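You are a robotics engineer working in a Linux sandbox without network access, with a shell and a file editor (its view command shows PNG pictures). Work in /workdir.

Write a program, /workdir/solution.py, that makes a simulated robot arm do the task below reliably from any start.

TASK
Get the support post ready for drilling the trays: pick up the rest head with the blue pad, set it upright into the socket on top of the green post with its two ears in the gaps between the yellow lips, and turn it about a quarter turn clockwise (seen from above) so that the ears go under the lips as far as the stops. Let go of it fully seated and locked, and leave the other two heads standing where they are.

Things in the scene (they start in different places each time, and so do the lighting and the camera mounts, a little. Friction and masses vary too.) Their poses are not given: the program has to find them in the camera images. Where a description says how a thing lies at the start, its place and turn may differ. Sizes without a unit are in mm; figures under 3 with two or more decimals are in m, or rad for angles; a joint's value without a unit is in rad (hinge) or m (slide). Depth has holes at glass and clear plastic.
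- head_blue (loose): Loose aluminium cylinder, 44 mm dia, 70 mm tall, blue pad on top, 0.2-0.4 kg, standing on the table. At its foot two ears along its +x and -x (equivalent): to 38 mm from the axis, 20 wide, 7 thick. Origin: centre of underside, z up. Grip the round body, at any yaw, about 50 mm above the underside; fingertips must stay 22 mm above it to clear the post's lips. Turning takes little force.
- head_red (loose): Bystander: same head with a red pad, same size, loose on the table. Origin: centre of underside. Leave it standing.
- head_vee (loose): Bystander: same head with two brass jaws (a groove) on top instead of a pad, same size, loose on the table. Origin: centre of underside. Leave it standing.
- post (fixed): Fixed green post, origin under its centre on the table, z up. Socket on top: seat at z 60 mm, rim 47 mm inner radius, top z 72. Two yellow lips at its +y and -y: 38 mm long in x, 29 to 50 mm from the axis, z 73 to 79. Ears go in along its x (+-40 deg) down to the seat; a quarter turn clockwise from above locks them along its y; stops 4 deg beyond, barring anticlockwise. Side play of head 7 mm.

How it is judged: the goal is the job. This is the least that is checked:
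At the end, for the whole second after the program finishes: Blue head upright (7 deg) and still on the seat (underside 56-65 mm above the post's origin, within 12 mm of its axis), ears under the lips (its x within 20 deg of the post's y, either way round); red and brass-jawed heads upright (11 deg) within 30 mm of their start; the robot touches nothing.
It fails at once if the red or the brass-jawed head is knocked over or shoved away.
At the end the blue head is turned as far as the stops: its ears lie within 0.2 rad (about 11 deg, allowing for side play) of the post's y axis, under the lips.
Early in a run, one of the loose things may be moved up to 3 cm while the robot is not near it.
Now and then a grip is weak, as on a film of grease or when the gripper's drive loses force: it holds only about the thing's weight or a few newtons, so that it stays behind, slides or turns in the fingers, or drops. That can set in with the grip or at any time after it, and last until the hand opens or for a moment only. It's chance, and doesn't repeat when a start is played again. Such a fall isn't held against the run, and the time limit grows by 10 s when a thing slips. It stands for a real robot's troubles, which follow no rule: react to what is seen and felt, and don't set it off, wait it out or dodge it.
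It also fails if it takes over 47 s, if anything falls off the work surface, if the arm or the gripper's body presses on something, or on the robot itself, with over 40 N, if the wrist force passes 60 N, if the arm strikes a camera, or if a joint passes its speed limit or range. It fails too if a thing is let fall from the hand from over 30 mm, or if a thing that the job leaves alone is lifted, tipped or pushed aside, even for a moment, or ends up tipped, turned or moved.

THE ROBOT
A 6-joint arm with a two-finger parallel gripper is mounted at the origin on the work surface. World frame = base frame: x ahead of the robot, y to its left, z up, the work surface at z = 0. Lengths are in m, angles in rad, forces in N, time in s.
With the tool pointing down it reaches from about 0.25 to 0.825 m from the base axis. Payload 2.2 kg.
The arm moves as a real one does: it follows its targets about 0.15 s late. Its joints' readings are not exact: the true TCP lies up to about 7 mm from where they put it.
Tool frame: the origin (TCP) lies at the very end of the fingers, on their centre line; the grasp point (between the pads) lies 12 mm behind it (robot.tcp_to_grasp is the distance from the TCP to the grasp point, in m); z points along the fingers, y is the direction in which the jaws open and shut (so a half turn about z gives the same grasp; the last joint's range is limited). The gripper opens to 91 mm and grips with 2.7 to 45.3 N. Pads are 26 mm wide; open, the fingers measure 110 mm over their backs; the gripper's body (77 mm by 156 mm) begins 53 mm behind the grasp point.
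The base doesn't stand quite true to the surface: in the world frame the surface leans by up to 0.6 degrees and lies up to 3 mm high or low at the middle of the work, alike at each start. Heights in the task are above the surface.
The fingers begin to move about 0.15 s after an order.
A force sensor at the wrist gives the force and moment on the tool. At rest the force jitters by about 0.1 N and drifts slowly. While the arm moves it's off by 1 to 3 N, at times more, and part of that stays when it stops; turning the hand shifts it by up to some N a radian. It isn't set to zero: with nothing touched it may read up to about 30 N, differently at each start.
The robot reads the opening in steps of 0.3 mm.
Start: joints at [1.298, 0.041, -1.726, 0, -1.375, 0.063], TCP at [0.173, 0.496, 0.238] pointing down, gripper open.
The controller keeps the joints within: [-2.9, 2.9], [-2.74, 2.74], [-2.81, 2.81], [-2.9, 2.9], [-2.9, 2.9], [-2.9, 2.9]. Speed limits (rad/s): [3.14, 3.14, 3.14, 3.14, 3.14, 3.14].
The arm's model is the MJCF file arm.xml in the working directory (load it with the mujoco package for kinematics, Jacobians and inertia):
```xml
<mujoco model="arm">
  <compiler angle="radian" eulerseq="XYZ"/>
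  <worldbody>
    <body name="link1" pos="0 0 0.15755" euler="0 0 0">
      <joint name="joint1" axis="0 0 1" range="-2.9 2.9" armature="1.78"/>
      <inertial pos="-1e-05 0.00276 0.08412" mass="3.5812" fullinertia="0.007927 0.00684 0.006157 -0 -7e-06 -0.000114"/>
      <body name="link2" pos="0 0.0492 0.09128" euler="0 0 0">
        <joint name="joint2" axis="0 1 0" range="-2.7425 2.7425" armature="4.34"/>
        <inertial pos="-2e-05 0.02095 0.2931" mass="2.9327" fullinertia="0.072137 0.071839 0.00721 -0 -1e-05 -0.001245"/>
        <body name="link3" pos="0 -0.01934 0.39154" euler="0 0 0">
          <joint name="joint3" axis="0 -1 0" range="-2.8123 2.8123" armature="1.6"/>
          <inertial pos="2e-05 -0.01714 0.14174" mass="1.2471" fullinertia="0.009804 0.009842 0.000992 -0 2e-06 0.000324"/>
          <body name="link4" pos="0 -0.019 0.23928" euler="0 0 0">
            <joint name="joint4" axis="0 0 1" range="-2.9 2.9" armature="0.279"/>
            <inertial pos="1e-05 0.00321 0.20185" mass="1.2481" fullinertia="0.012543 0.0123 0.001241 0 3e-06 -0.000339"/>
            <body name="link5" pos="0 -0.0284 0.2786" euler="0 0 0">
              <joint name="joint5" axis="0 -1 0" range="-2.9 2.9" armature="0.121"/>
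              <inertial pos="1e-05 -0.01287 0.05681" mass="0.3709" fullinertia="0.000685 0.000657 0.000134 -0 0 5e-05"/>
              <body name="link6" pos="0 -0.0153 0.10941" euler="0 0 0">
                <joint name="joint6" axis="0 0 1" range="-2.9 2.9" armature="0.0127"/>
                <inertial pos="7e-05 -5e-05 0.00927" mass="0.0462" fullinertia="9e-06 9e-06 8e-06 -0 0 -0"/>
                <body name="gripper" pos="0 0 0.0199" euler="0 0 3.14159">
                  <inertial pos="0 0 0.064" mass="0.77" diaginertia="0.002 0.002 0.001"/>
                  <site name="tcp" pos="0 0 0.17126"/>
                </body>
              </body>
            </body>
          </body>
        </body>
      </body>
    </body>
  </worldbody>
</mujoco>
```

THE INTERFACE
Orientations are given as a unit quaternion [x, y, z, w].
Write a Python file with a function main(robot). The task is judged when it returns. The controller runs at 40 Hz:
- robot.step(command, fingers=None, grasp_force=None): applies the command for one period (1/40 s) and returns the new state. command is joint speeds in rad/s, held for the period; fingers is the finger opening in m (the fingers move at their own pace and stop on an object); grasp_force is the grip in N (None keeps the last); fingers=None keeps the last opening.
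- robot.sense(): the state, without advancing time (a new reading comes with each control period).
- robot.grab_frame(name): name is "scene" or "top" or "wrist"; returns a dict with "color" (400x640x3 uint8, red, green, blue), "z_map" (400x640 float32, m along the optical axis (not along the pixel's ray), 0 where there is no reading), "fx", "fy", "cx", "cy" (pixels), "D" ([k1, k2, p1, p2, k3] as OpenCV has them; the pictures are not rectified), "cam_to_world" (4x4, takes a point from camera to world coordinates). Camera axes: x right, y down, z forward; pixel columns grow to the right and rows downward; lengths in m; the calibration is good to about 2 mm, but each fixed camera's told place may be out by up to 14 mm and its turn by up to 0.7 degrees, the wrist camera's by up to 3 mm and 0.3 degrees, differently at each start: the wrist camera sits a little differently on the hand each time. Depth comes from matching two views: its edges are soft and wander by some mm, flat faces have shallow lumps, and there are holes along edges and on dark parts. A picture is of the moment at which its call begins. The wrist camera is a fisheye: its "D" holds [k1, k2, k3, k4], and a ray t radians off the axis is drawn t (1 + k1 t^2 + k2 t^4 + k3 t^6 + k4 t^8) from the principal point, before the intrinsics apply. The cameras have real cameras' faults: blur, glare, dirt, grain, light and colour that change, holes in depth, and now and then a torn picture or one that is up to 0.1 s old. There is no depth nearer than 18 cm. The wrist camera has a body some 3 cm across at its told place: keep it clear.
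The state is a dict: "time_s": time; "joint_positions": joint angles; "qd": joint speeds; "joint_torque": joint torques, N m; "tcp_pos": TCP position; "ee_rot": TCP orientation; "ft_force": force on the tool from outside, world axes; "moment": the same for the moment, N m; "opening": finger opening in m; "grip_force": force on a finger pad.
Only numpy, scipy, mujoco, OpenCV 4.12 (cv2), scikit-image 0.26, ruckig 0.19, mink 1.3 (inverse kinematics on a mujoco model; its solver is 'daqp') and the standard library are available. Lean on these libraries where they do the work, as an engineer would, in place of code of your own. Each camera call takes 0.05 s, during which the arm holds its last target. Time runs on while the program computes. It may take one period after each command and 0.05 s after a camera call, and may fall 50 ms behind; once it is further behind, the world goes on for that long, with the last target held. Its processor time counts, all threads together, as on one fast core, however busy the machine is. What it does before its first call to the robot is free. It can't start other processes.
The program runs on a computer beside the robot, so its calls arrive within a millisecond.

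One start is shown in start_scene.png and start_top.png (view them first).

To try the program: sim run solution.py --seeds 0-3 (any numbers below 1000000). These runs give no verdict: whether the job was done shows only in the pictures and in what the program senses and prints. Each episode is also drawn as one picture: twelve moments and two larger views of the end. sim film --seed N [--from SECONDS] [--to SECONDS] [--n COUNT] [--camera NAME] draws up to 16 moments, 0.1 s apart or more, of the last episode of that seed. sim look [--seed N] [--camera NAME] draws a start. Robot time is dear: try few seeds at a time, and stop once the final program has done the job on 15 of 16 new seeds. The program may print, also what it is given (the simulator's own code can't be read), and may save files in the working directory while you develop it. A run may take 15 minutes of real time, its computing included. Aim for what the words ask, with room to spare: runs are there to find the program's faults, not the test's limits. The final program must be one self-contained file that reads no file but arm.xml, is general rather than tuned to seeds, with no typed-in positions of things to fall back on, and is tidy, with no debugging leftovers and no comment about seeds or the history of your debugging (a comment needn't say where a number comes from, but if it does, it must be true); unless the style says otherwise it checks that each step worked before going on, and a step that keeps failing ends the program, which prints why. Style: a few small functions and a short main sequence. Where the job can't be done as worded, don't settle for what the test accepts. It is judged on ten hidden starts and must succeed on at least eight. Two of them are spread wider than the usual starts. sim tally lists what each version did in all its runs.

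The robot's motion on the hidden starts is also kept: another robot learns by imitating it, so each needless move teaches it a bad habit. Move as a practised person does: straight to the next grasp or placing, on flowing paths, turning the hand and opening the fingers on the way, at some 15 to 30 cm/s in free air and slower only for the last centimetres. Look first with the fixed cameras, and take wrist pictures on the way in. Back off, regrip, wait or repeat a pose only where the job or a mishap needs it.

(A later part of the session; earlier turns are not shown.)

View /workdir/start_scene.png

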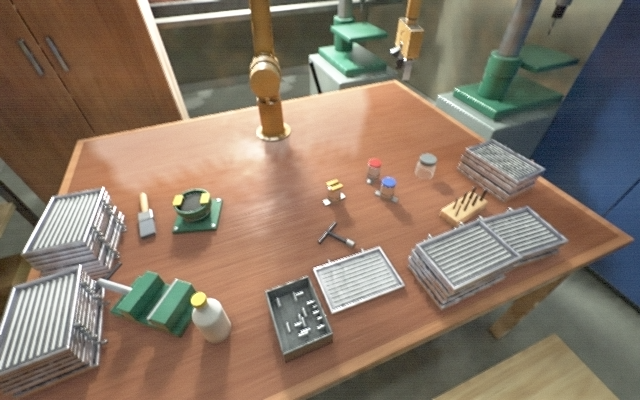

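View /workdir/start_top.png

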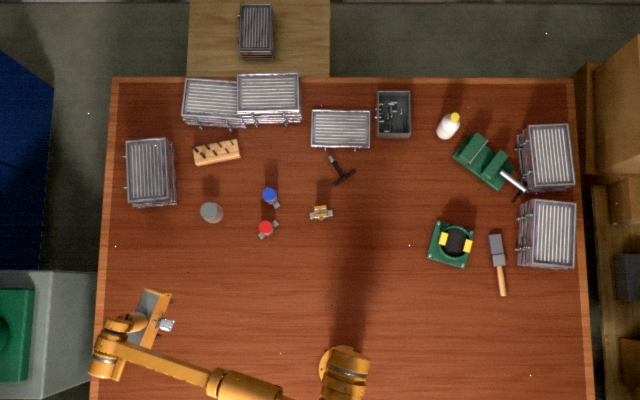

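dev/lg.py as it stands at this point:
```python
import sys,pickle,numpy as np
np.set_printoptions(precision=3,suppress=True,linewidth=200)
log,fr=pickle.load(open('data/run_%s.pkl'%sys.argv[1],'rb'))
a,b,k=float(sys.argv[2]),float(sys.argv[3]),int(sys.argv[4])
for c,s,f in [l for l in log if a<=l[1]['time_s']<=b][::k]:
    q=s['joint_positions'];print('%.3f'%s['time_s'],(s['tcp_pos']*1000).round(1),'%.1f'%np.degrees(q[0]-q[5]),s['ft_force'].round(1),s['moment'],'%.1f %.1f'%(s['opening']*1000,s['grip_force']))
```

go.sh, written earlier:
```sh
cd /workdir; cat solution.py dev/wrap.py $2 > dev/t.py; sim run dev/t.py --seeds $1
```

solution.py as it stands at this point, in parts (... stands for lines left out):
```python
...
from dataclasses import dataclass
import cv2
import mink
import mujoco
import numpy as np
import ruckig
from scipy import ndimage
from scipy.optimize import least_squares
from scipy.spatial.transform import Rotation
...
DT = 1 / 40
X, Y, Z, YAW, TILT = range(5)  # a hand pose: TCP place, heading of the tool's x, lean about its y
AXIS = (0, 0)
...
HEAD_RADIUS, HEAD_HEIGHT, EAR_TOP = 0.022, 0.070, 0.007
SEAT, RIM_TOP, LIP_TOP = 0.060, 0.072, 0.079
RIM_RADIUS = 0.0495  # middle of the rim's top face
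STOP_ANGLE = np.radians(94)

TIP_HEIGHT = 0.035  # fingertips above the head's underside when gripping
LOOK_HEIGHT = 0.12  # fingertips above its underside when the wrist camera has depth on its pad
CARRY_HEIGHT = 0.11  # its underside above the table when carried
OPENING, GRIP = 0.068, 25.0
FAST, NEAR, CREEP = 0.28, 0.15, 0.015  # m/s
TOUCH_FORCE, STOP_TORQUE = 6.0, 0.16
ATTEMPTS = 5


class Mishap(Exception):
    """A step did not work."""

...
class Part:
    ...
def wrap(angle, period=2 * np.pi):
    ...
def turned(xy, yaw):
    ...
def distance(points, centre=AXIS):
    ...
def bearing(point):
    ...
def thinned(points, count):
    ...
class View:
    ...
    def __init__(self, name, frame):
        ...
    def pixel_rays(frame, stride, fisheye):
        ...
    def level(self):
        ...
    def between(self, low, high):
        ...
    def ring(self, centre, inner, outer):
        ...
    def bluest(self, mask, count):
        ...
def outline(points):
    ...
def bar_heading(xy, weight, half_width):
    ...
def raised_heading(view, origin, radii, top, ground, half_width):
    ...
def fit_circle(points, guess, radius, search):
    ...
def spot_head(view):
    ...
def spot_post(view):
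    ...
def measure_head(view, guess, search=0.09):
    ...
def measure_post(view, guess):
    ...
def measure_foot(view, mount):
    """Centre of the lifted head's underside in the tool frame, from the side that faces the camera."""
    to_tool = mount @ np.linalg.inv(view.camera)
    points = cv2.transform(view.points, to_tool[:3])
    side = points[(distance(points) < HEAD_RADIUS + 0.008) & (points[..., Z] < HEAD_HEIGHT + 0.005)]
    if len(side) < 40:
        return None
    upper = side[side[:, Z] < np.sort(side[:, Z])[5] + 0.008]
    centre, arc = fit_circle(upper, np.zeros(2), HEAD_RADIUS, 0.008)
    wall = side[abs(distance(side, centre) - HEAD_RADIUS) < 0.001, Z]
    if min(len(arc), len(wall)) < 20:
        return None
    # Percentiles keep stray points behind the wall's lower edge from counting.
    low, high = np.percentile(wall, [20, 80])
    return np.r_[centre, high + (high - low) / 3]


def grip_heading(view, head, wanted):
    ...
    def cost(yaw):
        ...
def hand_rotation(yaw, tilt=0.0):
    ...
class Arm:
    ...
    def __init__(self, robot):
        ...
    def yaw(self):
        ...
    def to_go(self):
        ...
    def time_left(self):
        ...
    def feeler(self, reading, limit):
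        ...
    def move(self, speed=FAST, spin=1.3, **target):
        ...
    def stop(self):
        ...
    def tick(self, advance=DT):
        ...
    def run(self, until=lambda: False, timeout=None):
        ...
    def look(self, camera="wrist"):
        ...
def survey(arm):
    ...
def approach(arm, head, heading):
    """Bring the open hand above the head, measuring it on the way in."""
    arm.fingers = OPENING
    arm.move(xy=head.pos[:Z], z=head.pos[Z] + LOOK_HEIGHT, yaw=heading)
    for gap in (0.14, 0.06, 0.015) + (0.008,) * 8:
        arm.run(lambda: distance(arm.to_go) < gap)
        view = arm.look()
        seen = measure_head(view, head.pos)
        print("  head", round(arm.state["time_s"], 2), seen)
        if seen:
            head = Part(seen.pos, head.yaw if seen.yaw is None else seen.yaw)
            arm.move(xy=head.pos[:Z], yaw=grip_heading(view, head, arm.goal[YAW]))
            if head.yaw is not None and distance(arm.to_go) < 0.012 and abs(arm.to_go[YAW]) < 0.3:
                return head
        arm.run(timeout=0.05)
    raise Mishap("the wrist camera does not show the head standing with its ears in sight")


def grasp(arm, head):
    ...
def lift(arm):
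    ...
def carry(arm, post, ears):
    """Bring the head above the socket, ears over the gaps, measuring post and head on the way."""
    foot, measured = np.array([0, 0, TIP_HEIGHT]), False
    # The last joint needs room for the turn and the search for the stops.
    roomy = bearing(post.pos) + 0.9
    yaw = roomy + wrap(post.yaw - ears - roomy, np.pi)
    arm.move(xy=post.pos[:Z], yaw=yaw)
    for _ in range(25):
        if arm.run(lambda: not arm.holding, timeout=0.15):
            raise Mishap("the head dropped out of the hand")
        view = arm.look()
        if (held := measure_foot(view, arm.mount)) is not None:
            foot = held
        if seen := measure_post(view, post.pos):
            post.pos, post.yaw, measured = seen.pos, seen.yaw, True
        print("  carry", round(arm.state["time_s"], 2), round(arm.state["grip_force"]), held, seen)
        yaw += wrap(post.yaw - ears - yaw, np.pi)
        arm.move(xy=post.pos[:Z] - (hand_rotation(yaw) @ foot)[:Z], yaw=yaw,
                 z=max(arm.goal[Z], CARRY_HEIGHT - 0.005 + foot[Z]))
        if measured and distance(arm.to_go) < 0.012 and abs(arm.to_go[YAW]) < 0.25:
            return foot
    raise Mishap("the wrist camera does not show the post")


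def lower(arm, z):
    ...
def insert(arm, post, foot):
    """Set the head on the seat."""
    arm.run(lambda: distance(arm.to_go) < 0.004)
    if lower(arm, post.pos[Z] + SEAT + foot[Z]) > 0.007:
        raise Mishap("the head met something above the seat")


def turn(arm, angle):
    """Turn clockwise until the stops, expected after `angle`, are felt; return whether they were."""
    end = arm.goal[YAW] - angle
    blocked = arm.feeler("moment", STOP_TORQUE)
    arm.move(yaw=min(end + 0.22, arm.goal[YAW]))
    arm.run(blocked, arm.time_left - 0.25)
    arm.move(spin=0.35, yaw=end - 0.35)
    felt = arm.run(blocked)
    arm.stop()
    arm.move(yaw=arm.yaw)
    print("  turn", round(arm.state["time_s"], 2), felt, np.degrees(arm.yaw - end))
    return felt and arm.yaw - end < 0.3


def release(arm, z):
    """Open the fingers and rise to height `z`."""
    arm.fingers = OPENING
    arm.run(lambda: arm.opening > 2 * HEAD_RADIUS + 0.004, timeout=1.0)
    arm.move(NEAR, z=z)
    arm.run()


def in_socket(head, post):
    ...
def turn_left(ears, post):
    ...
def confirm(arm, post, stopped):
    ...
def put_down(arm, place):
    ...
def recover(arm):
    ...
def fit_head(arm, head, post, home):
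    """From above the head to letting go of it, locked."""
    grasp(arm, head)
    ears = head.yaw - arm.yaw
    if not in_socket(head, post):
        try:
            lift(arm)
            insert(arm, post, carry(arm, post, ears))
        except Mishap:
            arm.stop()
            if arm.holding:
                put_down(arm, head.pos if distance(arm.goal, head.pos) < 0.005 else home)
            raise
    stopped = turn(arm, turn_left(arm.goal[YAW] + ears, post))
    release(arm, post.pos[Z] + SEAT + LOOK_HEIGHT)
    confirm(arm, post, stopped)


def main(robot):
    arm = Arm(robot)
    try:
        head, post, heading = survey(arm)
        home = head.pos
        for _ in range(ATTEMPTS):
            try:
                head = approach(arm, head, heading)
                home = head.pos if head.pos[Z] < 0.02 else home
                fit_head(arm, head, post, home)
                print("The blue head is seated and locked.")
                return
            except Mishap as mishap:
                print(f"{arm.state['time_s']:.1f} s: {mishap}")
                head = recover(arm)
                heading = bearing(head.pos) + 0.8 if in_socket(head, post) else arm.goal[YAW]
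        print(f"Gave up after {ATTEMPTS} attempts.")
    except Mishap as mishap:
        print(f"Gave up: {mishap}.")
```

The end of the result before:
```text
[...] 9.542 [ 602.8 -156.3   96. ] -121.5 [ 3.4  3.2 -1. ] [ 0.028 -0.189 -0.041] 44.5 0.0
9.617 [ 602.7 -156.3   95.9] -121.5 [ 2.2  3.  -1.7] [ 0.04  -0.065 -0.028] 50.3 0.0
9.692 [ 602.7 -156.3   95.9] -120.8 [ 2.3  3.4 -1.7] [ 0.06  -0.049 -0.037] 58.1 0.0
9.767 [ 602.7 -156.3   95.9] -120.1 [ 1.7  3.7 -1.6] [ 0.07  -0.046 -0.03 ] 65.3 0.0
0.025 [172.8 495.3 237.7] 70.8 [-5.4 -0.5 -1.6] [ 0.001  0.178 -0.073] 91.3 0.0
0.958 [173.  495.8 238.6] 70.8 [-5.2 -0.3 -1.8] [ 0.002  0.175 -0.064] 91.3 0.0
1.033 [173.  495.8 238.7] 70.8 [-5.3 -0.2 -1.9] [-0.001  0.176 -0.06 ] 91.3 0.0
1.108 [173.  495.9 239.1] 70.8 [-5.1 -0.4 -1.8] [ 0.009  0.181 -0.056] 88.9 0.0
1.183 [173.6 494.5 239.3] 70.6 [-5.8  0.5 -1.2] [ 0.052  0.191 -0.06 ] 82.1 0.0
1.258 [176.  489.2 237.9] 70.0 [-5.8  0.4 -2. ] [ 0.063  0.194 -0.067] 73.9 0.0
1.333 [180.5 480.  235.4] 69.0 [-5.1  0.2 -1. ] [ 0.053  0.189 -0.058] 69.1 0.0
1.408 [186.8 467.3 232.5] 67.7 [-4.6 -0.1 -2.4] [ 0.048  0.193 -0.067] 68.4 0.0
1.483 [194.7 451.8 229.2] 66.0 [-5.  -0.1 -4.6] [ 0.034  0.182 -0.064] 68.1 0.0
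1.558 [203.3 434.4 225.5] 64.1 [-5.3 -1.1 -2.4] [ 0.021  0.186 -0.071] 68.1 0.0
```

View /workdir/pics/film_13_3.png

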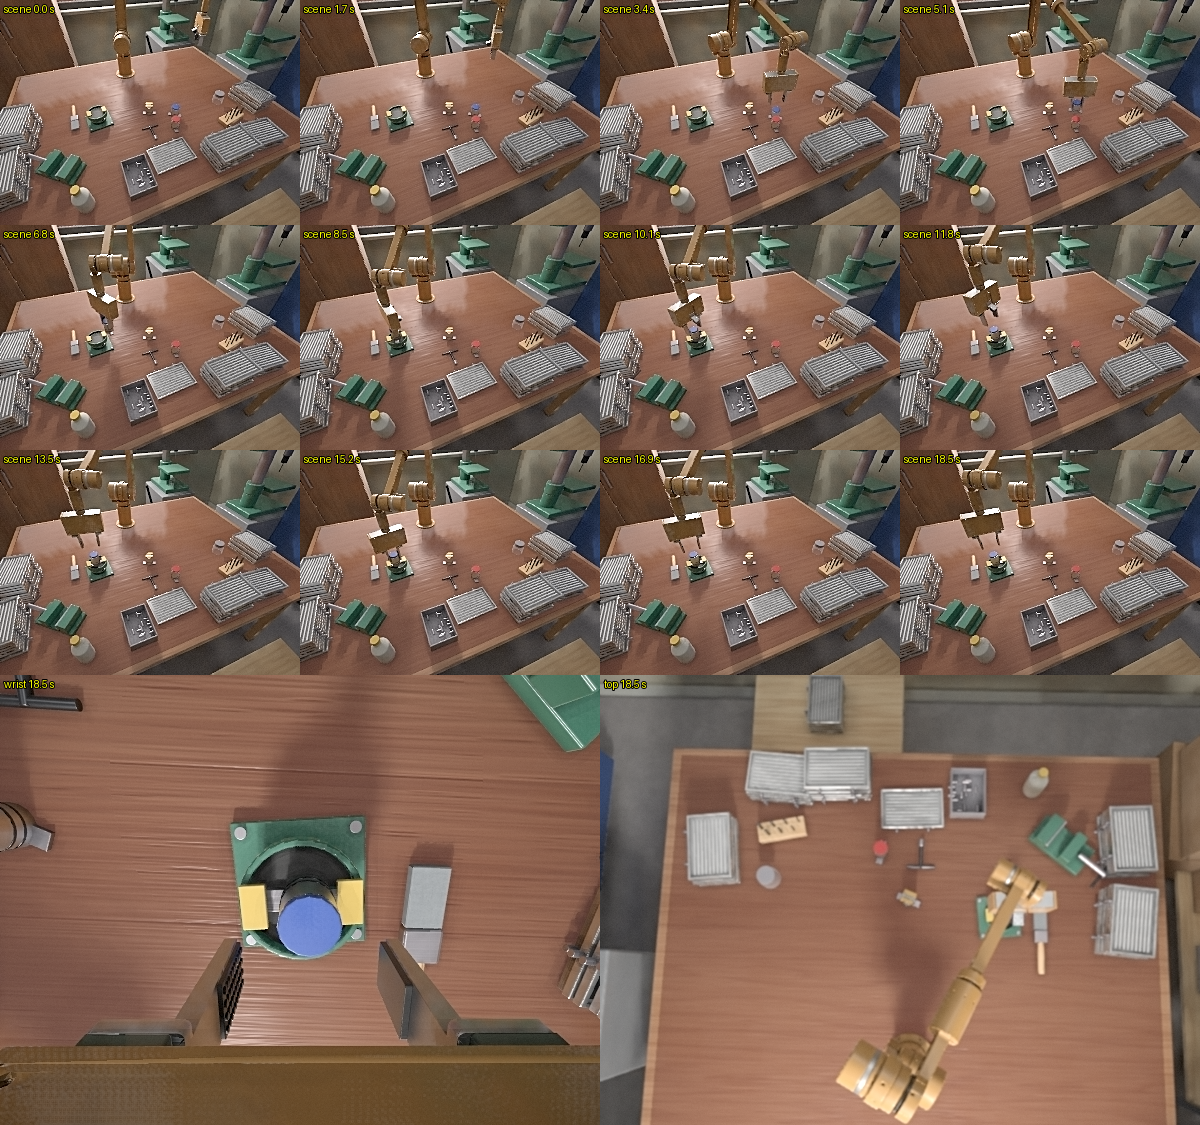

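```bash
cd /workdir; python - <<'E'
s=open('solution.py').read()
def rep(a,b):
    global s
    assert s.count(a)==1,(a,s.count(a)); s=s.replace(a,b)
rep('''    # Percentiles keep stray points behind the wall's lower edge from counting.
    low, high = np.percentile(wall, [20, 80])
    return np.r_[centre, high + (high - low) / 3]''','''    # The wall's lower edge is soft in depth, so it is extrapolated from percentiles.
    low, high = np.percentile(wall, [20, 80])
    return np.r_[centre, high + (high - low) / 3 + 0.003]''')
rep("TOUCH_FORCE, STOP_TORQUE = 6.0, 0.16","TOUCH_FORCE, STOP_TORQUE = 5.0, 0.2")
rep('''    for gap in (0.14, 0.06, 0.015) + (0.008,) * 8:
        arm.run(lambda: distance(arm.to_go) < gap)''','''    for gap in (0.14, 0.06) + (0.01,) * 8:
        arm.run(lambda: distance(arm.to_go) < gap and abs(arm.to_go[YAW]) < 25 * gap)''')
a=s.index("def turn(arm");b=s.index("def release(")
s=s[:a]+'''def turn(arm, angle, weightless):
    """Turn clockwise until the stops, expected after `angle`, are felt; return whether they were.

    The hand yields up and down so that the head just rests on the seat, which is when the
    wrist reads the upward force `weightless`.
    """
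    end = arm.goal[YAW] - angle
    resisted = arm.feeler("moment", STOP_TORQUE)

    def blocked():
        arm.goal[Z] += np.clip(0.0004 * (arm.state["ft_force"][Z] - weightless), -0.0005, 0.004) * DT
        return resisted()

    arm.move(yaw=min(end + 0.2, arm.goal[YAW]))
    arm.run(blocked, arm.time_left - 0.25)
    arm.move(spin=0.35, yaw=end - 0.35)
    felt = arm.run(blocked)
    arm.stop()
    arm.move(yaw=arm.yaw)
    print("  turn", round(arm.state["time_s"], 2), felt, np.degrees(arm.yaw - end), arm.state["ft_force"][Z] - weightless)
    return felt and arm.yaw - end < 0.25


'''+s[b:]
rep("    ears = head.yaw - arm.yaw\n","    ears, weightless = head.yaw - arm.yaw, arm.state[\"ft_force\"][Z]\n")
rep("turn_left(arm.goal[YAW] + ears, post))","turn_left(arm.goal[YAW] + ears, post), weightless)")
rep('''                heading = bearing(head.pos) + 0.8 if in_socket(head, post) else arm.goal[YAW]
''','''                heading = bearing(head.pos) + 0.3
                if in_socket(head, post):
                    if head.yaw is None:  # hidden under the lips
                        head.yaw = post.yaw - STOP_ANGLE + 0.3
                    heading = max(arm.goal[YAW], bearing(post.pos) + turn_left(head.yaw, post) - 2.3)
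''')
rep('''        print("  carry"''','''        elif not measured and distance(arm.to_go) < 0.002:  # hidden by the head: bring it under the camera
            post.pos[:Z] -= 0.02 * arm.rotation[:Z, X]
        print("  carry"''')
rep("for _ in range(25):","for _ in range(18):")
open('solution.py','w').write(s)
E
cat > dev/prof.py <<'E'
_s=survey
def survey(arm):
    import cProfile,pstats,time
    print('t0',arm.robot.sense()['time_s'])
    p=cProfile.Profile(time.process_time);r=p.runcall(_s,arm);print('t1',arm.robot.sense()['time_s']);pstats.Stats(p).sort_stats('tottime').print_stats(5);return r
E
bash dev/go.sh 6-9 dev/prof.py | grep -v -e '^ *$' -e 'carry.*None$'
```

```text
seed 6: ran (23.17 s, 0.22 s of it while the program computed)
  peaks (forces smoothed over 0.04 s; joint_speed as a share of its limit): {'wrist_N': 8.92, 'joint_speed': 0.55}
  printed:
    t0 0.075
    t1 0.2917
             4153 function calls in 1.218 seconds
       Ordered by: internal time
       List reduced from 289 to 5 due to restriction <5>
       ncalls  tottime  percall  cumtime  percall filename:lineno(function)
            1    0.713    0.713    0.718    0.718 /workdir/dev/t.py:96(level)
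            1    0.372    0.372    0.372    0.372 {split}
            1    0.016    0.016    0.016    0.016 {undistortPoints}
      head 2.14 Part(pos=array([0.5496, 0.0674, 0.0066]), yaw=np.float64(-1.4660765716752369))
      head 2.44 Part(pos=array([0.5498, 0.0667, 0.0065]), yaw=np.float64(-1.4486232791552935))
      head 2.69 Part(pos=array([0.55  , 0.0665, 0.0064]), yaw=np.float64(-1.4311699866353502))
      carry 6.07 25 [-0.0008  0.0009  0.0806] Part(pos=array([ 0.4968, -0.2632,  0.0034]), yaw=np.float64(-0.17453292519943298))
      lower 7.64 False [ 0.0006 -0.0001 -0.0019]
      turn 10.74 False -19.037269018966583 -2.8053303149685767
      confirm Part(pos=array([ 0.495 , -0.2649,  0.0822]), yaw=np.float64(0.9773843811168246)) [-0.0018 -0.0018  0.0788] -19.99999999999999
    11.7 s: the head is not on the seat
      head 12.52 Part(pos=array([ 0.4949, -0.2649,  0.0823]), yaw=np.float64(0.9599310885968813))
      head 12.64 Part(pos=array([ 0.495 , -0.265 ,  0.0823]), yaw=np.float64(0.9773843811168246))
      head 13.04 Part(pos=array([ 0.4946, -0.2651,  0.0823]), yaw=np.float64(0.9599310885968813))
      head 14.09 Part(pos=array([ 0.4936, -0.2644,  0.0823]), yaw=np.float64(0.9424777960769379))
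      carry 15.87 25 [-0.0015  0.001   0.0789] Part(pos=array([ 0.4943, -0.2655,  0.0028]), yaw=np.float64(-0.13962634015954634))
      carry 16.09 25 [-0.0015  0.0008  0.0357] Part(pos=array([ 0.4943, -0.2656,  0.003 ]), yaw=np.float64(-0.13962634015954634))
      carry 16.34 25 [-0.0014  0.0011  0.036 ] Part(pos=array([ 0.4945, -0.266 ,  0.003 ]), yaw=np.float64(-0.15707963267948966))
      carry 16.59 25 [-0.0013  0.0011  0.0356] Part(pos=array([ 0.4949, -0.266 ,  0.0032]), yaw=np.float64(-0.17453292519943298))
      carry 16.84 25 [-0.0014  0.001   0.0357] Part(pos=array([ 0.4951, -0.2662,  0.003 ]), yaw=np.float64(-0.17453292519943298))
      carry 17.09 25 [-0.0015  0.0009  0.036 ] Part(pos=array([ 0.4953, -0.2663,  0.0031]), yaw=np.float64(-0.17453292519943298))
      carry 17.34 20 [-0.0014  0.001   0.0358] Part(pos=array([ 0.4957, -0.2661,  0.003 ]), yaw=np.float64(-0.17453292519943298))
      lower 18.77 True [ 0.0002 -0.0003  0.0039]
      turn 20.64 True 5.242972702443899 -0.05038070721541388
      confirm Part(pos=array([ 0.4942, -0.2636,  0.0633]), yaw=np.float64(1.413716694115407)) [-0.0015  0.0025  0.0603] 4.999999999999981
    The blue head is seated and locked.
    end 21.7917 data/run_23231101.pkl
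seed 7: ran (17.09 s, 0.14 s of it while the program computed)
  peaks (forces smoothed over 0.04 s; joint_speed as a share of its limit): {'wrist_N': 10.01, 'joint_speed': 0.42}
  printed:
    t0 0.075
    t1 0.2167
             4033 function calls in 1.993 seconds
       Ordered by: internal time
       List reduced from 289 to 5 due to restriction <5>
       ncalls  tottime  percall  cumtime  percall filename:lineno(function)
            1    0.614    0.614    0.614    0.614 {split}
            1    0.512    0.512    0.518    0.518 /workdir/dev/t.py:96(level)
            3    0.162    0.054    0.166    0.055 {method 'readline' of '_io.TextIOWrapper' objects}
      head 1.17 Part(pos=array([0.356 , 0.2423, 0.0072]), yaw=np.float64(1.1344640137963142))
      head 1.47 None
      head 1.72 Part(pos=array([0.3565, 0.2416, 0.0062]), yaw=np.float64(1.117010721276371))
      carry 5.14 25 [-0.0005 -0.0007  0.036 ] Part(pos=array([ 0.6336, -0.2078,  0.003 ]), yaw=np.float64(-0.36651914291880905))
      carry 5.37 25 [-0.0006 -0.0008  0.0358] Part(pos=array([ 0.6338, -0.2085,  0.0029]), yaw=np.float64(-0.34906585039886595))
      carry 5.59 25 [-0.0006 -0.0008  0.0358] Part(pos=array([ 0.6336, -0.2096,  0.0029]), yaw=np.float64(-0.34906585039886595))
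      carry 5.82 25 [-0.0007 -0.0004  0.0365] Part(pos=array([ 0.6337, -0.2104,  0.0029]), yaw=np.float64(-0.34906585039886595))
      lower 7.02 True [ 0.0009 -0.0004  0.0002]
      turn 10.12 False -19.03498892027603 -2.790323464095685
      confirm Part(pos=array([ 0.6317, -0.2141,  0.0631]), yaw=None) [-0.0019 -0.0037  0.0602] None
    11.3 s: the stops were neither felt nor seen to be reached
      head 12.14 Part(pos=array([ 0.6315, -0.2145,  0.0632]), yaw=None)
      head 12.27 Part(pos=array([ 0.6316, -0.2145,  0.0631]), yaw=None)
      head 12.77 Part(pos=array([ 0.6316, -0.2143,  0.0631]), yaw=None)
      head 12.94 Part(pos=array([ 0.6314, -0.2144,  0.0631]), yaw=None)
      turn 14.49 True 16.462411845703777 3.362632422829698
      confirm Part(pos=array([ 0.6306, -0.2153,  0.0631]), yaw=np.float64(1.1519173063162575)) [-0.0031 -0.0049  0.0601] -1.2722218725854067e-14
    The blue head is seated and locked.
    end 15.7167 data/run_23229794.pkl
seed 8: ran (12.52 s, 0.59 s of it while the program computed)
  peaks (forces smoothed over 0.04 s; joint_speed as a share of its limit): {'wrist_N': 6.39, 'joint_speed': 0.57}
  printed:
    t0 0.325
    t1 0.5583
             4153 function calls in 2.298 seconds
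       Ordered by: internal time
       List reduced from 289 to 5 due to restriction <5>
       ncalls  tottime  percall  cumtime  percall filename:lineno(function)
            1    0.617    0.617    0.617    0.617 {split}
            1    0.444    0.444    0.448    0.448 /workdir/dev/t.py:96(level)
            3    0.188    0.063    0.194    0.065 {method 'readline' of '_io.TextIOWrapper' objects}
      head 2.53 Part(pos=array([0.6833, 0.1648, 0.007 ]), yaw=np.float64(0.296705972839036))
      head 2.86 Part(pos=array([0.6831, 0.1653, 0.0066]), yaw=np.float64(0.2792526803190927))
      head 3.23 Part(pos=array([0.6835, 0.1653, 0.0064]), yaw=np.float64(0.3141592653589793))
      carry 5.93 25 [-0.0007 -0.0011  0.0359] Part(pos=array([ 0.5814, -0.1832,  0.0037]), yaw=np.float64(-2.827433388230814))
      carry 6.16 25 [-0.0007 -0.0011  0.0351] Part(pos=array([ 0.5817, -0.1844,  0.0033]), yaw=np.float64(-2.8099800957108707))
      carry 6.38 25 [-0.0007 -0.0011  0.0353] Part(pos=array([ 0.582 , -0.1844,  0.0029]), yaw=np.float64(-2.827433388230814))
      carry 6.61 25 [-0.0006 -0.0008  0.0355] Part(pos=array([ 0.582 , -0.1854,  0.0026]), yaw=np.float64(-2.827433388230814))
      carry 6.83 25 [-0.0007 -0.0011  0.0357] Part(pos=array([ 0.5823, -0.186 ,  0.0023]), yaw=np.float64(-2.8623399732707004))
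      lower 7.98 True [ 0.0007 -0.0003  0.0008]
      turn 9.86 True 5.05483316175224 3.211829435204742
      confirm Part(pos=array([ 0.5823, -0.188 ,  0.0624]), yaw=None) [-0.     -0.002   0.0602] None
    The blue head is seated and locked.
    end 11.0333 data/run_23209041.pkl
seed 9: ran (20.82 s, 0.23 s of it while the program computed)
  peaks (forces smoothed over 0.04 s; joint_speed as a share of its limit): {'wrist_N': 8.08, 'joint_speed': 0.45}
  printed:
    t0 0.1667
    t1 0.375
             4128 function calls in 3.164 seconds
       Ordered by: internal time
       List reduced from 289 to 5 due to restriction <5>
       ncalls  tottime  percall  cumtime  percall filename:lineno(function)
            1    0.911    0.911    0.911    0.911 {split}
            1    0.558    0.558    0.570    0.570 /workdir/dev/t.py:96(level)
            3    0.144    0.048    0.149    0.050 {method 'readline' of '_io.TextIOWrapper' objects}
      head 2.23 Part(pos=array([0.6108, 0.1343, 0.0067]), yaw=np.float64(0.20943951023931956))
      head 2.52 Part(pos=array([0.6108, 0.1331, 0.0064]), yaw=np.float64(0.19198621771937624))
      head 3.15 Part(pos=array([0.6113, 0.1343, 0.006 ]), yaw=np.float64(0.20943951023931956))
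      head 3.52 Part(pos=array([0.6107, 0.1348, 0.0061]), yaw=np.float64(0.20943951023931956))
      lower 5.33 True [-0.0038 -0.001   0.0372]
    5.3 s: the head dropped out of the hand
      head 6.78 Part(pos=array([0.6057, 0.1345, 0.006 ]), yaw=np.float64(0.20943951023931956))
      head 6.9 Part(pos=array([0.6057, 0.1347, 0.006 ]), yaw=np.float64(0.20943951023931956))
      head 7.88 Part(pos=array([0.6065, 0.1332, 0.006 ]), yaw=np.float64(0.20943951023931956))
    9.7 s: the grip gave way while lifting
      head 11.12 Part(pos=array([0.6025, 0.1306, 0.006 ]), yaw=np.float64(0.17453292519943298))
      carry 14.78 25 [-0.0008  0.0012  0.0369] Part(pos=array([ 0.508 , -0.2398,  0.002 ]), yaw=np.float64(-2.897246558310587))
      carry 15.0 25 [-0.0008  0.0012  0.0357] Part(pos=array([ 0.5078, -0.2399,  0.002 ]), yaw=np.float64(-2.8099800957108707))
      lower 16.25 True [ 0.0008 -0.0003  0.0006]
      turn 18.35 True 0.7363729606872517 2.4323656648053795
      confirm Part(pos=array([ 0.504, -0.239,  0.062]), yaw=np.float64(-1.3089969389957472)) [-0.0039  0.0009  0.06  ] -1.2722218725854067e-14
    The blue head is seated and locked.
    end 19.525 data/run_23243061.pkl
seed 6 drawn, picture: /workdir/pics/film_17_6.png
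seed 7 drawn, picture: /workdir/pics/film_17_7.png
seed 8 drawn, picture: /workdir/pics/film_17_8.png
seed 9 drawn, picture: /workdir/pics/film_17_9.png
4 run
```

```bash
cd /workdir; cat > dev/ft.py <<'E'
import sys,pickle; sys.path.insert(0,'.')
from solution import *
np.set_printoptions(precision=4,suppress=True,linewidth=200)
mount=np.array([[ 0.0005,-0.9567,-0.2909,0.0792],[1,0.0002,0.0009,-0.0054],[-0.0008,-0.2909,0.9567,-0.1522],[0,0,0,1]])
log,fr=pickle.load(open('data/run_%s.pkl'%sys.argv[1],'rb'));o=[]
for i,(n,s,f) in enumerate(fr):
    if n=='wrist' and s['grip_force']>1:
        v=View(n,f);P=cv2.transform(v.points,(mount@np.linalg.inv(v.camera))[:3])
        print(i,s['time_s'],s['grip_force'],measure_foot(v,mount),((distance(P)<.03)&(P[...,2]<.05)).sum())
        h=cv2.applyColorMap(np.clip(np.nan_to_num(P[...,2])/.1*255,0,255).astype('u1'),cv2.COLORMAP_TURBO);h[np.isnan(P[...,2])]=0
        o.append(np.vstack([h,cv2.resize(f['color'][...,::-1],(320,200))]))
o=o[:12]
while len(o)%6:o.append(o[0]*0)
cv2.imwrite('pics/h.png',np.vstack([np.hstack(o[i:i+6]) for i in range(0,len(o),6)]))
E
python dev/ft.py 23231101; python dev/lg.py 23231101 17 19 4; echo 7; python dev/lg.py 23229794 6.8 10.4 5; echo 9; python dev/lg.py 23243061 4.5 5.8 2;python dev/lg.py 23243061 8.8 10.4 2
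```

View /workdir/pics/h.png

```text
5 4.7167 24.994824528694153 [-0.0007  0.001   0.0359] 489
6 4.9417 24.99443918466568 [-0.0007  0.001   0.0358] 492
7 5.1667 24.992012679576874 [-0.0007  0.0011  0.0356] 488
8 5.3917 24.991293847560883 [-0.0006  0.001   0.0357] 493
9 5.6167 24.991162419319153 [-0.0008  0.001   0.0354] 500
10 5.8417 24.991499483585358 [-0.0007  0.0009  0.036 ] 489
11 6.0667 24.99259650707245 [-0.0008  0.0009  0.0807] 521
18 15.8667 25.00048667192459 [-0.0015  0.0011  0.079 ] 470
19 16.0917 24.99849110841751 [-0.0015  0.0009  0.0358] 447
20 16.3417 24.99498724937439 [-0.0014  0.0011  0.036 ] 445
21 16.5917 24.995504915714264 [-0.0014  0.0011  0.0357] 434
22 16.8417 24.995527267456055 [-0.0014  0.001   0.0357] 433
23 17.0917 24.995572865009308 [-0.0015  0.001   0.0361] 440
24 17.3417 19.97838282957673 [-0.0015  0.001   0.0358] 437
17.017 [ 494.2 -265.5  183.9] -39.0 [-2.  -3.1 -1.9] [-0.087  0.028  0.064] 43.4 25.0
17.167 [ 494.7 -265.6  184.4] -27.8 [-0.4 -0.7 -2.1] [-0.066  0.025  0.037] 43.4 25.0
17.267 [ 495.  -265.8  184.8] -20.7 [-0.4  0.2 -1.6] [-0.041  0.006  0.017] 43.4 25.0
17.417 [ 495.4 -266.   185.3] -9.4 [ 0.1  1.  -2.4] [-0.01  -0.01   0.005] 43.4 25.0
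17.517 [ 495.6 -266.1  185.7] -3.2 [ 1.3  1.2 -2.2] [-0.017 -0.009 -0.004] 43.4 25.0
17.617 [ 495.7 -266.1  185.7] 1.3 [ 0.4  1.2 -2. ] [ 0.019 -0.007 -0.009] 43.4 25.0
17.717 [ 496.4 -266.5  184. ] 3.6 [ 0.7  1.6 -1.7] [ 0.029  0.05  -0.007] 43.4 25.0
17.817 [ 499.4 -267.8  179. ] 4.5 [ 0.7  2.  -1.1] [-0.004 -0.052 -0.007] 43.4 25.0
17.917 [ 498.6 -267.5  168.8] 4.7 [ 0.7  0.6 -1.3] [ 0.009 -0.008 -0.006] 43.4 25.0
18.017 [ 497.5 -267.   158.4] 4.8 [ 0.2  2.  -1.9] [ 0.025  0.003 -0.01 ] 43.4 25.0
18.117 [ 497.2 -266.7  149.3] 4.9 [ 0.9  0.9 -2. ] [ 0.033 -0.014 -0.016] 43.4 25.0
18.217 [ 497.3 -266.1  140.9] 4.9 [ 0.8  1.7 -2.2] [ 0.01  -0.013 -0.011] 43.4 25.0
18.317 [ 497.4 -265.8  132.7] 5.0 [ 0.2  1.4 -2.3] [ 0.008 -0.018 -0.027] 43.4 25.0
18.417 [ 497.5 -265.5  124.5] 5.0 [ 0.8  1.8 -1.4] [ 0.025 -0.012 -0.023] 43.4 25.0
18.517 [ 497.6 -265.4  116.5] 5.0 [ 0.6  2.2 -1.3] [ 0.006 -0.012 -0.009] 43.4 25.0
18.617 [ 497.4 -265.3  108.9] 5.0 [ 1.   1.9 -2.3] [ 0.014 -0.009 -0.026] 43.4 25.0
18.717 [ 497.3 -265.2  104. ] 5.0 [ 1.2  1.6 -1.8] [ 0.013 -0.017 -0.018] 43.4 25.0
18.817 [ 497.5 -265.4  102.7] 5.0 [-1.6  2.4  9.7] [0.325 0.395 0.012] 43.4 25.0
18.917 [ 498.1 -265.6  102.7] 5.0 [-1.5  2.3  9.7] [0.395 0.356 0.017] 43.4 25.0
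7
6.817 [ 634.8 -211.   102.3] -32.9 [-0.5 -8.8 -2.9] [-0.23  -0.005 -0.104] 43.4 25.0
6.942 [ 634.8 -211.4  100.4] -32.9 [-0.7 -9.2 -2.7] [-0.224  0.001 -0.109] 43.4 25.0
7.067 [ 635.1 -211.6   99.6] -32.9 [-1.9 -8.8  3.5] [-0.139  0.147 -0.109] 43.4 25.0
7.192 [ 635.5 -211.8   99.4] -33.1 [-1.2 -8.9  4.8] [-0.179  0.114 -0.085] 43.4 25.0
7.317 [ 635.6 -211.8   99.4] -34.8 [-0.4 -8.5  4.6] [-0.206 -0.001 -0.091] 43.4 25.0
7.442 [ 635.5 -211.8   99.4] -39.8 [-1.2 -8.9  3.6] [-0.208  0.014 -0.087] 43.4 25.0
7.567 [ 635.6 -211.8   99.4] -47.6 [-1.2 -8.9  4.3] [-0.212  0.03  -0.095] 43.4 25.0
7.692 [ 635.5 -211.8   99.4] -56.5 [-1.6 -7.3  2.7] [-0.225  0.057 -0.094] 43.4 25.0
7.817 [ 635.5 -211.8   99.4] -65.8 [-1.5 -8.1  2.5] [-0.226  0.083 -0.097] 43.4 25.0
7.942 [ 635.5 -211.8   99.4] -75.1 [-2.6 -8.3  2.5] [-0.243  0.133 -0.106] 43.4 25.0
8.067 [ 635.5 -211.8   99.4] -84.4 [-3.9 -7.9  2.8] [-0.258  0.166 -0.094] 43.4 25.0
8.192 [ 635.5 -211.8   99.3] -93.7 [-4.1 -7.8  1.8] [-0.248  0.208 -0.094] 43.4 25.0
8.317 [ 635.5 -211.8   99.3] -102.7 [-4.8 -7.6  1.3] [-0.251  0.248 -0.085] 43.4 25.0
8.442 [ 635.5 -211.8   99.3] -110.0 [-4.3 -6.7  2. ] [-0.227  0.258 -0.066] 43.4 25.0
8.567 [ 635.5 -211.8   99.3] -114.6 [-4.5 -7.   2.2] [-0.211  0.256 -0.06 ] 43.4 25.0
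8.692 [ 635.5 -211.8   99.3] -117.7 [-4.4 -7.3  1.7] [-0.2    0.266 -0.057] 43.4 25.0
8.817 [ 635.5 -211.8   99.3] -120.4 [-4.7 -6.8  2.1] [-0.193  0.275 -0.054] 43.4 25.0
8.942 [ 635.4 -211.7   99.3] -122.9 [-5.4 -6.4  1.8] [-0.1    0.343 -0.018] 43.4 25.0
9.067 [ 635.1 -211.6   99.2] -125.4 [-6.2 -4.9  0.6] [0.06  0.445 0.032] 43.4 25.0
9.192 [ 635.1 -211.6   99.2] -127.9 [-5.9 -4.4  0.3] [0.127 0.525 0.035] 43.4 25.0
9.317 [ 635.1 -211.5   99.2] -130.4 [-6.3 -4.7  0.3] [0.15  0.513 0.046] 43.4 25.0
9.442 [ 635.1 -211.6   99.2] -132.9 [-6.4 -5.   0.2] [0.15  0.46  0.044] 43.4 25.0
9.567 [ 635.1 -211.6   99.2] -135.4 [-6.  -3.9  0.1] [0.129 0.445 0.044] 43.4 25.0
9.692 [ 635.1 -211.6   99.2] -137.9 [-6.  -4.2  0.3] [0.11  0.445 0.041] 43.4 25.0
9.817 [ 635.1 -211.6   99.2] -140.4 [-6.  -4.7 -0. ] [0.109 0.433 0.04 ] 43.4 25.0
9.942 [ 635.1 -211.6   99.2] -142.9 [-5.6 -4.5  0.2] [0.107 0.422 0.038] 43.4 25.0
10.067 [ 635.1 -211.6   99.2] -145.3 [-5.7 -4.4 -0.4] [0.097 0.395 0.039] 43.4 25.0
10.192 [ 634.8 -211.6   99.2] -146.5 [-5.1 -4.9 -0.9] [-0.083  0.231  0.01 ] 43.4 25.0
10.317 [ 634.6 -211.5   99.3] -146.8 [-4.4 -5.2  0.2] [-0.165  0.111 -0.034] 45.8 0.0
9
4.500 [610.9 134.6  43.5] 109.4 [-2.9  0.8 -3.8] [ 0.056 -0.027 -0.051] 68.1 0.0
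4.550 [611.1 134.8  42.6] 109.4 [-2.4  0.8 -3.2] [ 0.052 -0.034 -0.054] 65.7 0.0
4.600 [611.3 134.9  42.3] 109.4 [-2.6  0.6 -3.6] [ 0.053 -0.025 -0.054] 61.2 0.0
4.650 [611.5 135.   42.3] 109.4 [-2.4  0.6 -3.2] [ 0.058 -0.027 -0.05 ] 56.1 0.0
4.700 [611.5 135.1  42.3] 109.4 [-2.5  0.4 -3.5] [ 0.049 -0.04  -0.051] 50.6 0.0
4.750 [611.5 135.1  42.2] 109.4 [-2.5  0.4 -2.9] [ 0.013  0.056 -0.05 ] 45.1 0.4
4.800 [611.6 135.1  42.3] 109.4 [-3.   0.5 -2.5] [ 0.084  0.058 -0.041] 43.4 25.0
4.850 [611.6 135.2  42.2] 109.4 [-2.9  0.5 -3. ] [ 0.051  0.023 -0.05 ] 43.4 25.0
4.900 [611.6 135.2  42.3] 109.4 [-2.9  0.6 -3. ] [ 0.06   0.024 -0.042] 43.4 25.0
4.950 [611.6 135.2  42.3] 109.4 [-3.   0.6 -2.8] [ 0.063  0.026 -0.048] 43.4 25.0
5.000 [611.6 135.1  42.2] 109.4 [-2.6  0.6 -3.4] [ 0.069 -0.007 -0.054] 43.4 25.0
5.050 [611.6 135.1  42.3] 109.4 [-0.8  1.  -6.2] [ 0.138 -0.321 -0.057] 43.4 25.0
5.100 [609.9 134.7  43.4] 109.4 [-1.8  0.9 -6.7] [ 0.085 -0.135 -0.047] 43.4 25.0
5.150 [607.8 134.1  46.9] 109.4 [-2.7  0.4 -6.7] [ 0.08  -0.102 -0.046] 43.4 25.0
5.200 [605.9 133.6  52.7] 109.4 [-3.4  0.4 -6.9] [ 0.065 -0.033 -0.049] 43.4 25.0
5.250 [605.4 133.5  61.5] 109.4 [-3.  -0.5 -6.8] [ 0.03   0.037 -0.061] 43.4 25.0
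5.300 [606.3 133.7  72.3] 109.4 [ 0.5  1.2 -5.4] [ 0.315 -0.649 -0.06 ] 41.7 9.3
5.350 [607.5 134.   84.2] 109.4 [-2.1  1.1 -4. ] [ 0.049 -0.028 -0.052] 30.4 0.0
5.400 [608.6 134.3  94.7] 109.4 [-1.6  0.1 -2.3] [ 0.06  -0.048 -0.05 ] 19.5 0.0
5.450 [609.7 134.6 102.1] 109.4 [-1.8  1.3 -2.7] [ 0.054 -0.046 -0.059] 8.6 0.0
5.500 [610.2 134.8 106.1] 109.4 [-3.4  0.9 -2.8] [ 0.07  -0.05  -0.044] 5.8 0.0
5.550 [610.3 134.8 107.9] 109.4 [-2.1  0.7 -2.9] [ 0.054 -0.038 -0.059] 9.6 0.0
5.600 [610.2 134.8 108.6] 109.4 [-2.6  0.6 -3.3] [ 0.051 -0.039 -0.06 ] 14.4 0.0
5.650 [610.1 134.7 108.8] 109.4 [-2.9  0.5 -3.5] [ 0.055 -0.03  -0.048] 19.8 0.0
5.700 [610.2 134.7 109.1] 109.4 [-2.5  0.6 -3.6] [ 0.044 -0.032 -0.046] 25.3 0.0
5.750 [610.3 134.8 109.3] 109.4 [-2.6  0.5 -3.2] [ 0.049 -0.043 -0.041] 30.8 0.0
5.800 [610.5 134.8 109.5] 109.4 [-2.5  0.6 -3.6] [ 0.06  -0.038 -0.047] 36.3 0.0
8.800 [606.6 134.2  48.5] 29.8 [-4.2 -3.2 -3.7] [-0.003 -0.091  0.088] 68.1 0.0
8.850 [606.5 134.2  45.2] 29.8 [-3.7 -3.6 -4.1] [ 0.013 -0.096  0.083] 68.1 0.0
8.900 [606.6 134.   43.4] 29.8 [-3.2 -3.4 -3.9] [-0.002 -0.098  0.085] 68.1 0.0
8.950 [606.8 133.8  42.6] 29.8 [-4.1 -3.4 -4. ] [ 0.003 -0.096  0.084] 65.7 0.0
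9.000 [607.1 133.7  42.4] 29.8 [-3.8 -3.6 -3.5] [ 0.005 -0.096  0.087] 61.2 0.0
9.050 [607.4 133.5  42.4] 29.8 [-3.6 -3.8 -4. ] [-0.004 -0.114  0.078] 56.1 0.0
9.100 [607.5 133.5  42.4] 29.7 [-4.  -3.5 -3.7] [-0.002 -0.103  0.09 ] 50.6 0.0
9.150 [607.5 133.5  42.4] 29.7 [-3.9 -3.7 -3.6] [-0.012 -0.096  0.09 ] 45.1 0.1
9.200 [607.5 133.3  42.4] 29.7 [-3.8 -3.7 -3.6] [-0.029 -0.075  0.086] 43.4 25.0
9.250 [607.5 133.2  42.4] 29.7 [-4.1 -3.3 -3.6] [ 0.095 -0.049  0.086] 43.4 25.0
9.300 [607.5 133.2  42.4] 29.7 [-4.1 -3.6 -3.4] [ 0.093 -0.049  0.086] 43.4 25.0
9.350 [607.5 133.2  42.4] 29.7 [-4.  -3.1 -3.6] [ 0.092 -0.062  0.078] 43.4 25.0
9.400 [607.5 133.2  42.4] 29.7 [-3.9 -3.5 -3.5] [ 0.09  -0.065  0.078] 43.4 25.0
9.450 [607.5 133.2  42.4] 29.7 [-2.8 -3.1 -5.7] [ 0.129 -0.254  0.075] 43.4 25.0
9.500 [606.  132.8  43.6] 29.7 [-4.2 -4.2 -7.3] [ 0.007 -0.156  0.079] 43.4 25.0
9.550 [603.9 132.2  47.1] 29.7 [-3.3 -3.9 -7.2] [ 0.012 -0.134  0.077] 43.4 25.0
9.600 [601.9 131.7  52.8] 29.7 [-5.5 -3.1 -7.7] [ 0.024 -0.088  0.08 ] 43.4 25.0
9.650 [601.2 131.5  61.4] 29.7 [-4.8 -3.7 -7.2] [-0.011 -0.068  0.086] 43.4 25.0
9.700 [601.8 131.6  72.1] 29.7 [-3.6 -3.6 -6.9] [-0.01  -0.114  0.098] 42.4 24.7
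9.750 [602.8 131.9  83.8] 29.7 [-4.1 -3.6 -2.9] [ 0.03  -0.106  0.079] 31.1 0.0
9.800 [603.9 132.2  95.2] 29.7 [-3.5 -4.5 -2.1] [ 0.013 -0.103  0.089] 20.2 0.0
9.850 [604.9 132.5 104. ] 29.7 [-3.1 -4.7 -1.7] [ 0.006 -0.115  0.085] 9.2 0.0
9.900 [605.7 132.7 109.5] 29.7 [-3.2 -3.9 -2. ] [-0.011 -0.107  0.082] 6.2 0.0
9.950 [605.9 132.7 112.2] 29.7 [-3.5 -3.8 -3.3] [ 0.003 -0.095  0.084] 9.9 0.0
10.000 [605.9 132.7 113.4] 29.7 [-3.9 -3.4 -3.5] [-0.004 -0.105  0.087] 14.7 0.0
10.050 [605.9 132.7 113.8] 29.7 [-4.2 -3.4 -3.6] [-0.    -0.09   0.086] 20.2 0.0
10.100 [605.9 132.7 114.1] 29.7 [-4.1 -3.7 -3.5] [ 0.007 -0.114  0.087] 25.7 0.0
10.150 [606.  132.7 114.4] 29.7 [-4.3 -3.9 -4. ] [ 0.002 -0.105  0.087] 31.1 0.0
10.200 [606.2 132.8 114.6] 29.7 [-4.  -3.6 -3.4] [-0.001 -0.094  0.082] 36.6 0.0
10.250 [606.4 132.8 114.8] 29.7 [-3.9 -3.5 -3.7] [-0.001 -0.104  0.084] 42.1 0.0
10.300 [606.5 132.9 115. ] 29.7 [-3.7 -3.8 -3.6] [ 0.002 -0.101  0.082] 47.5 0.0
10.350 [606.7 132.9 115.3] 29.7 [-3.9 -3.9 -3.7] [-0.003 -0.099  0.092] 53.4 0.0
10.400 [606.8 133.  115.7] 29.7 [-3.7 -3.6 -3.9] [ 0.004 -0.103  0.081] 58.8 0.0
```

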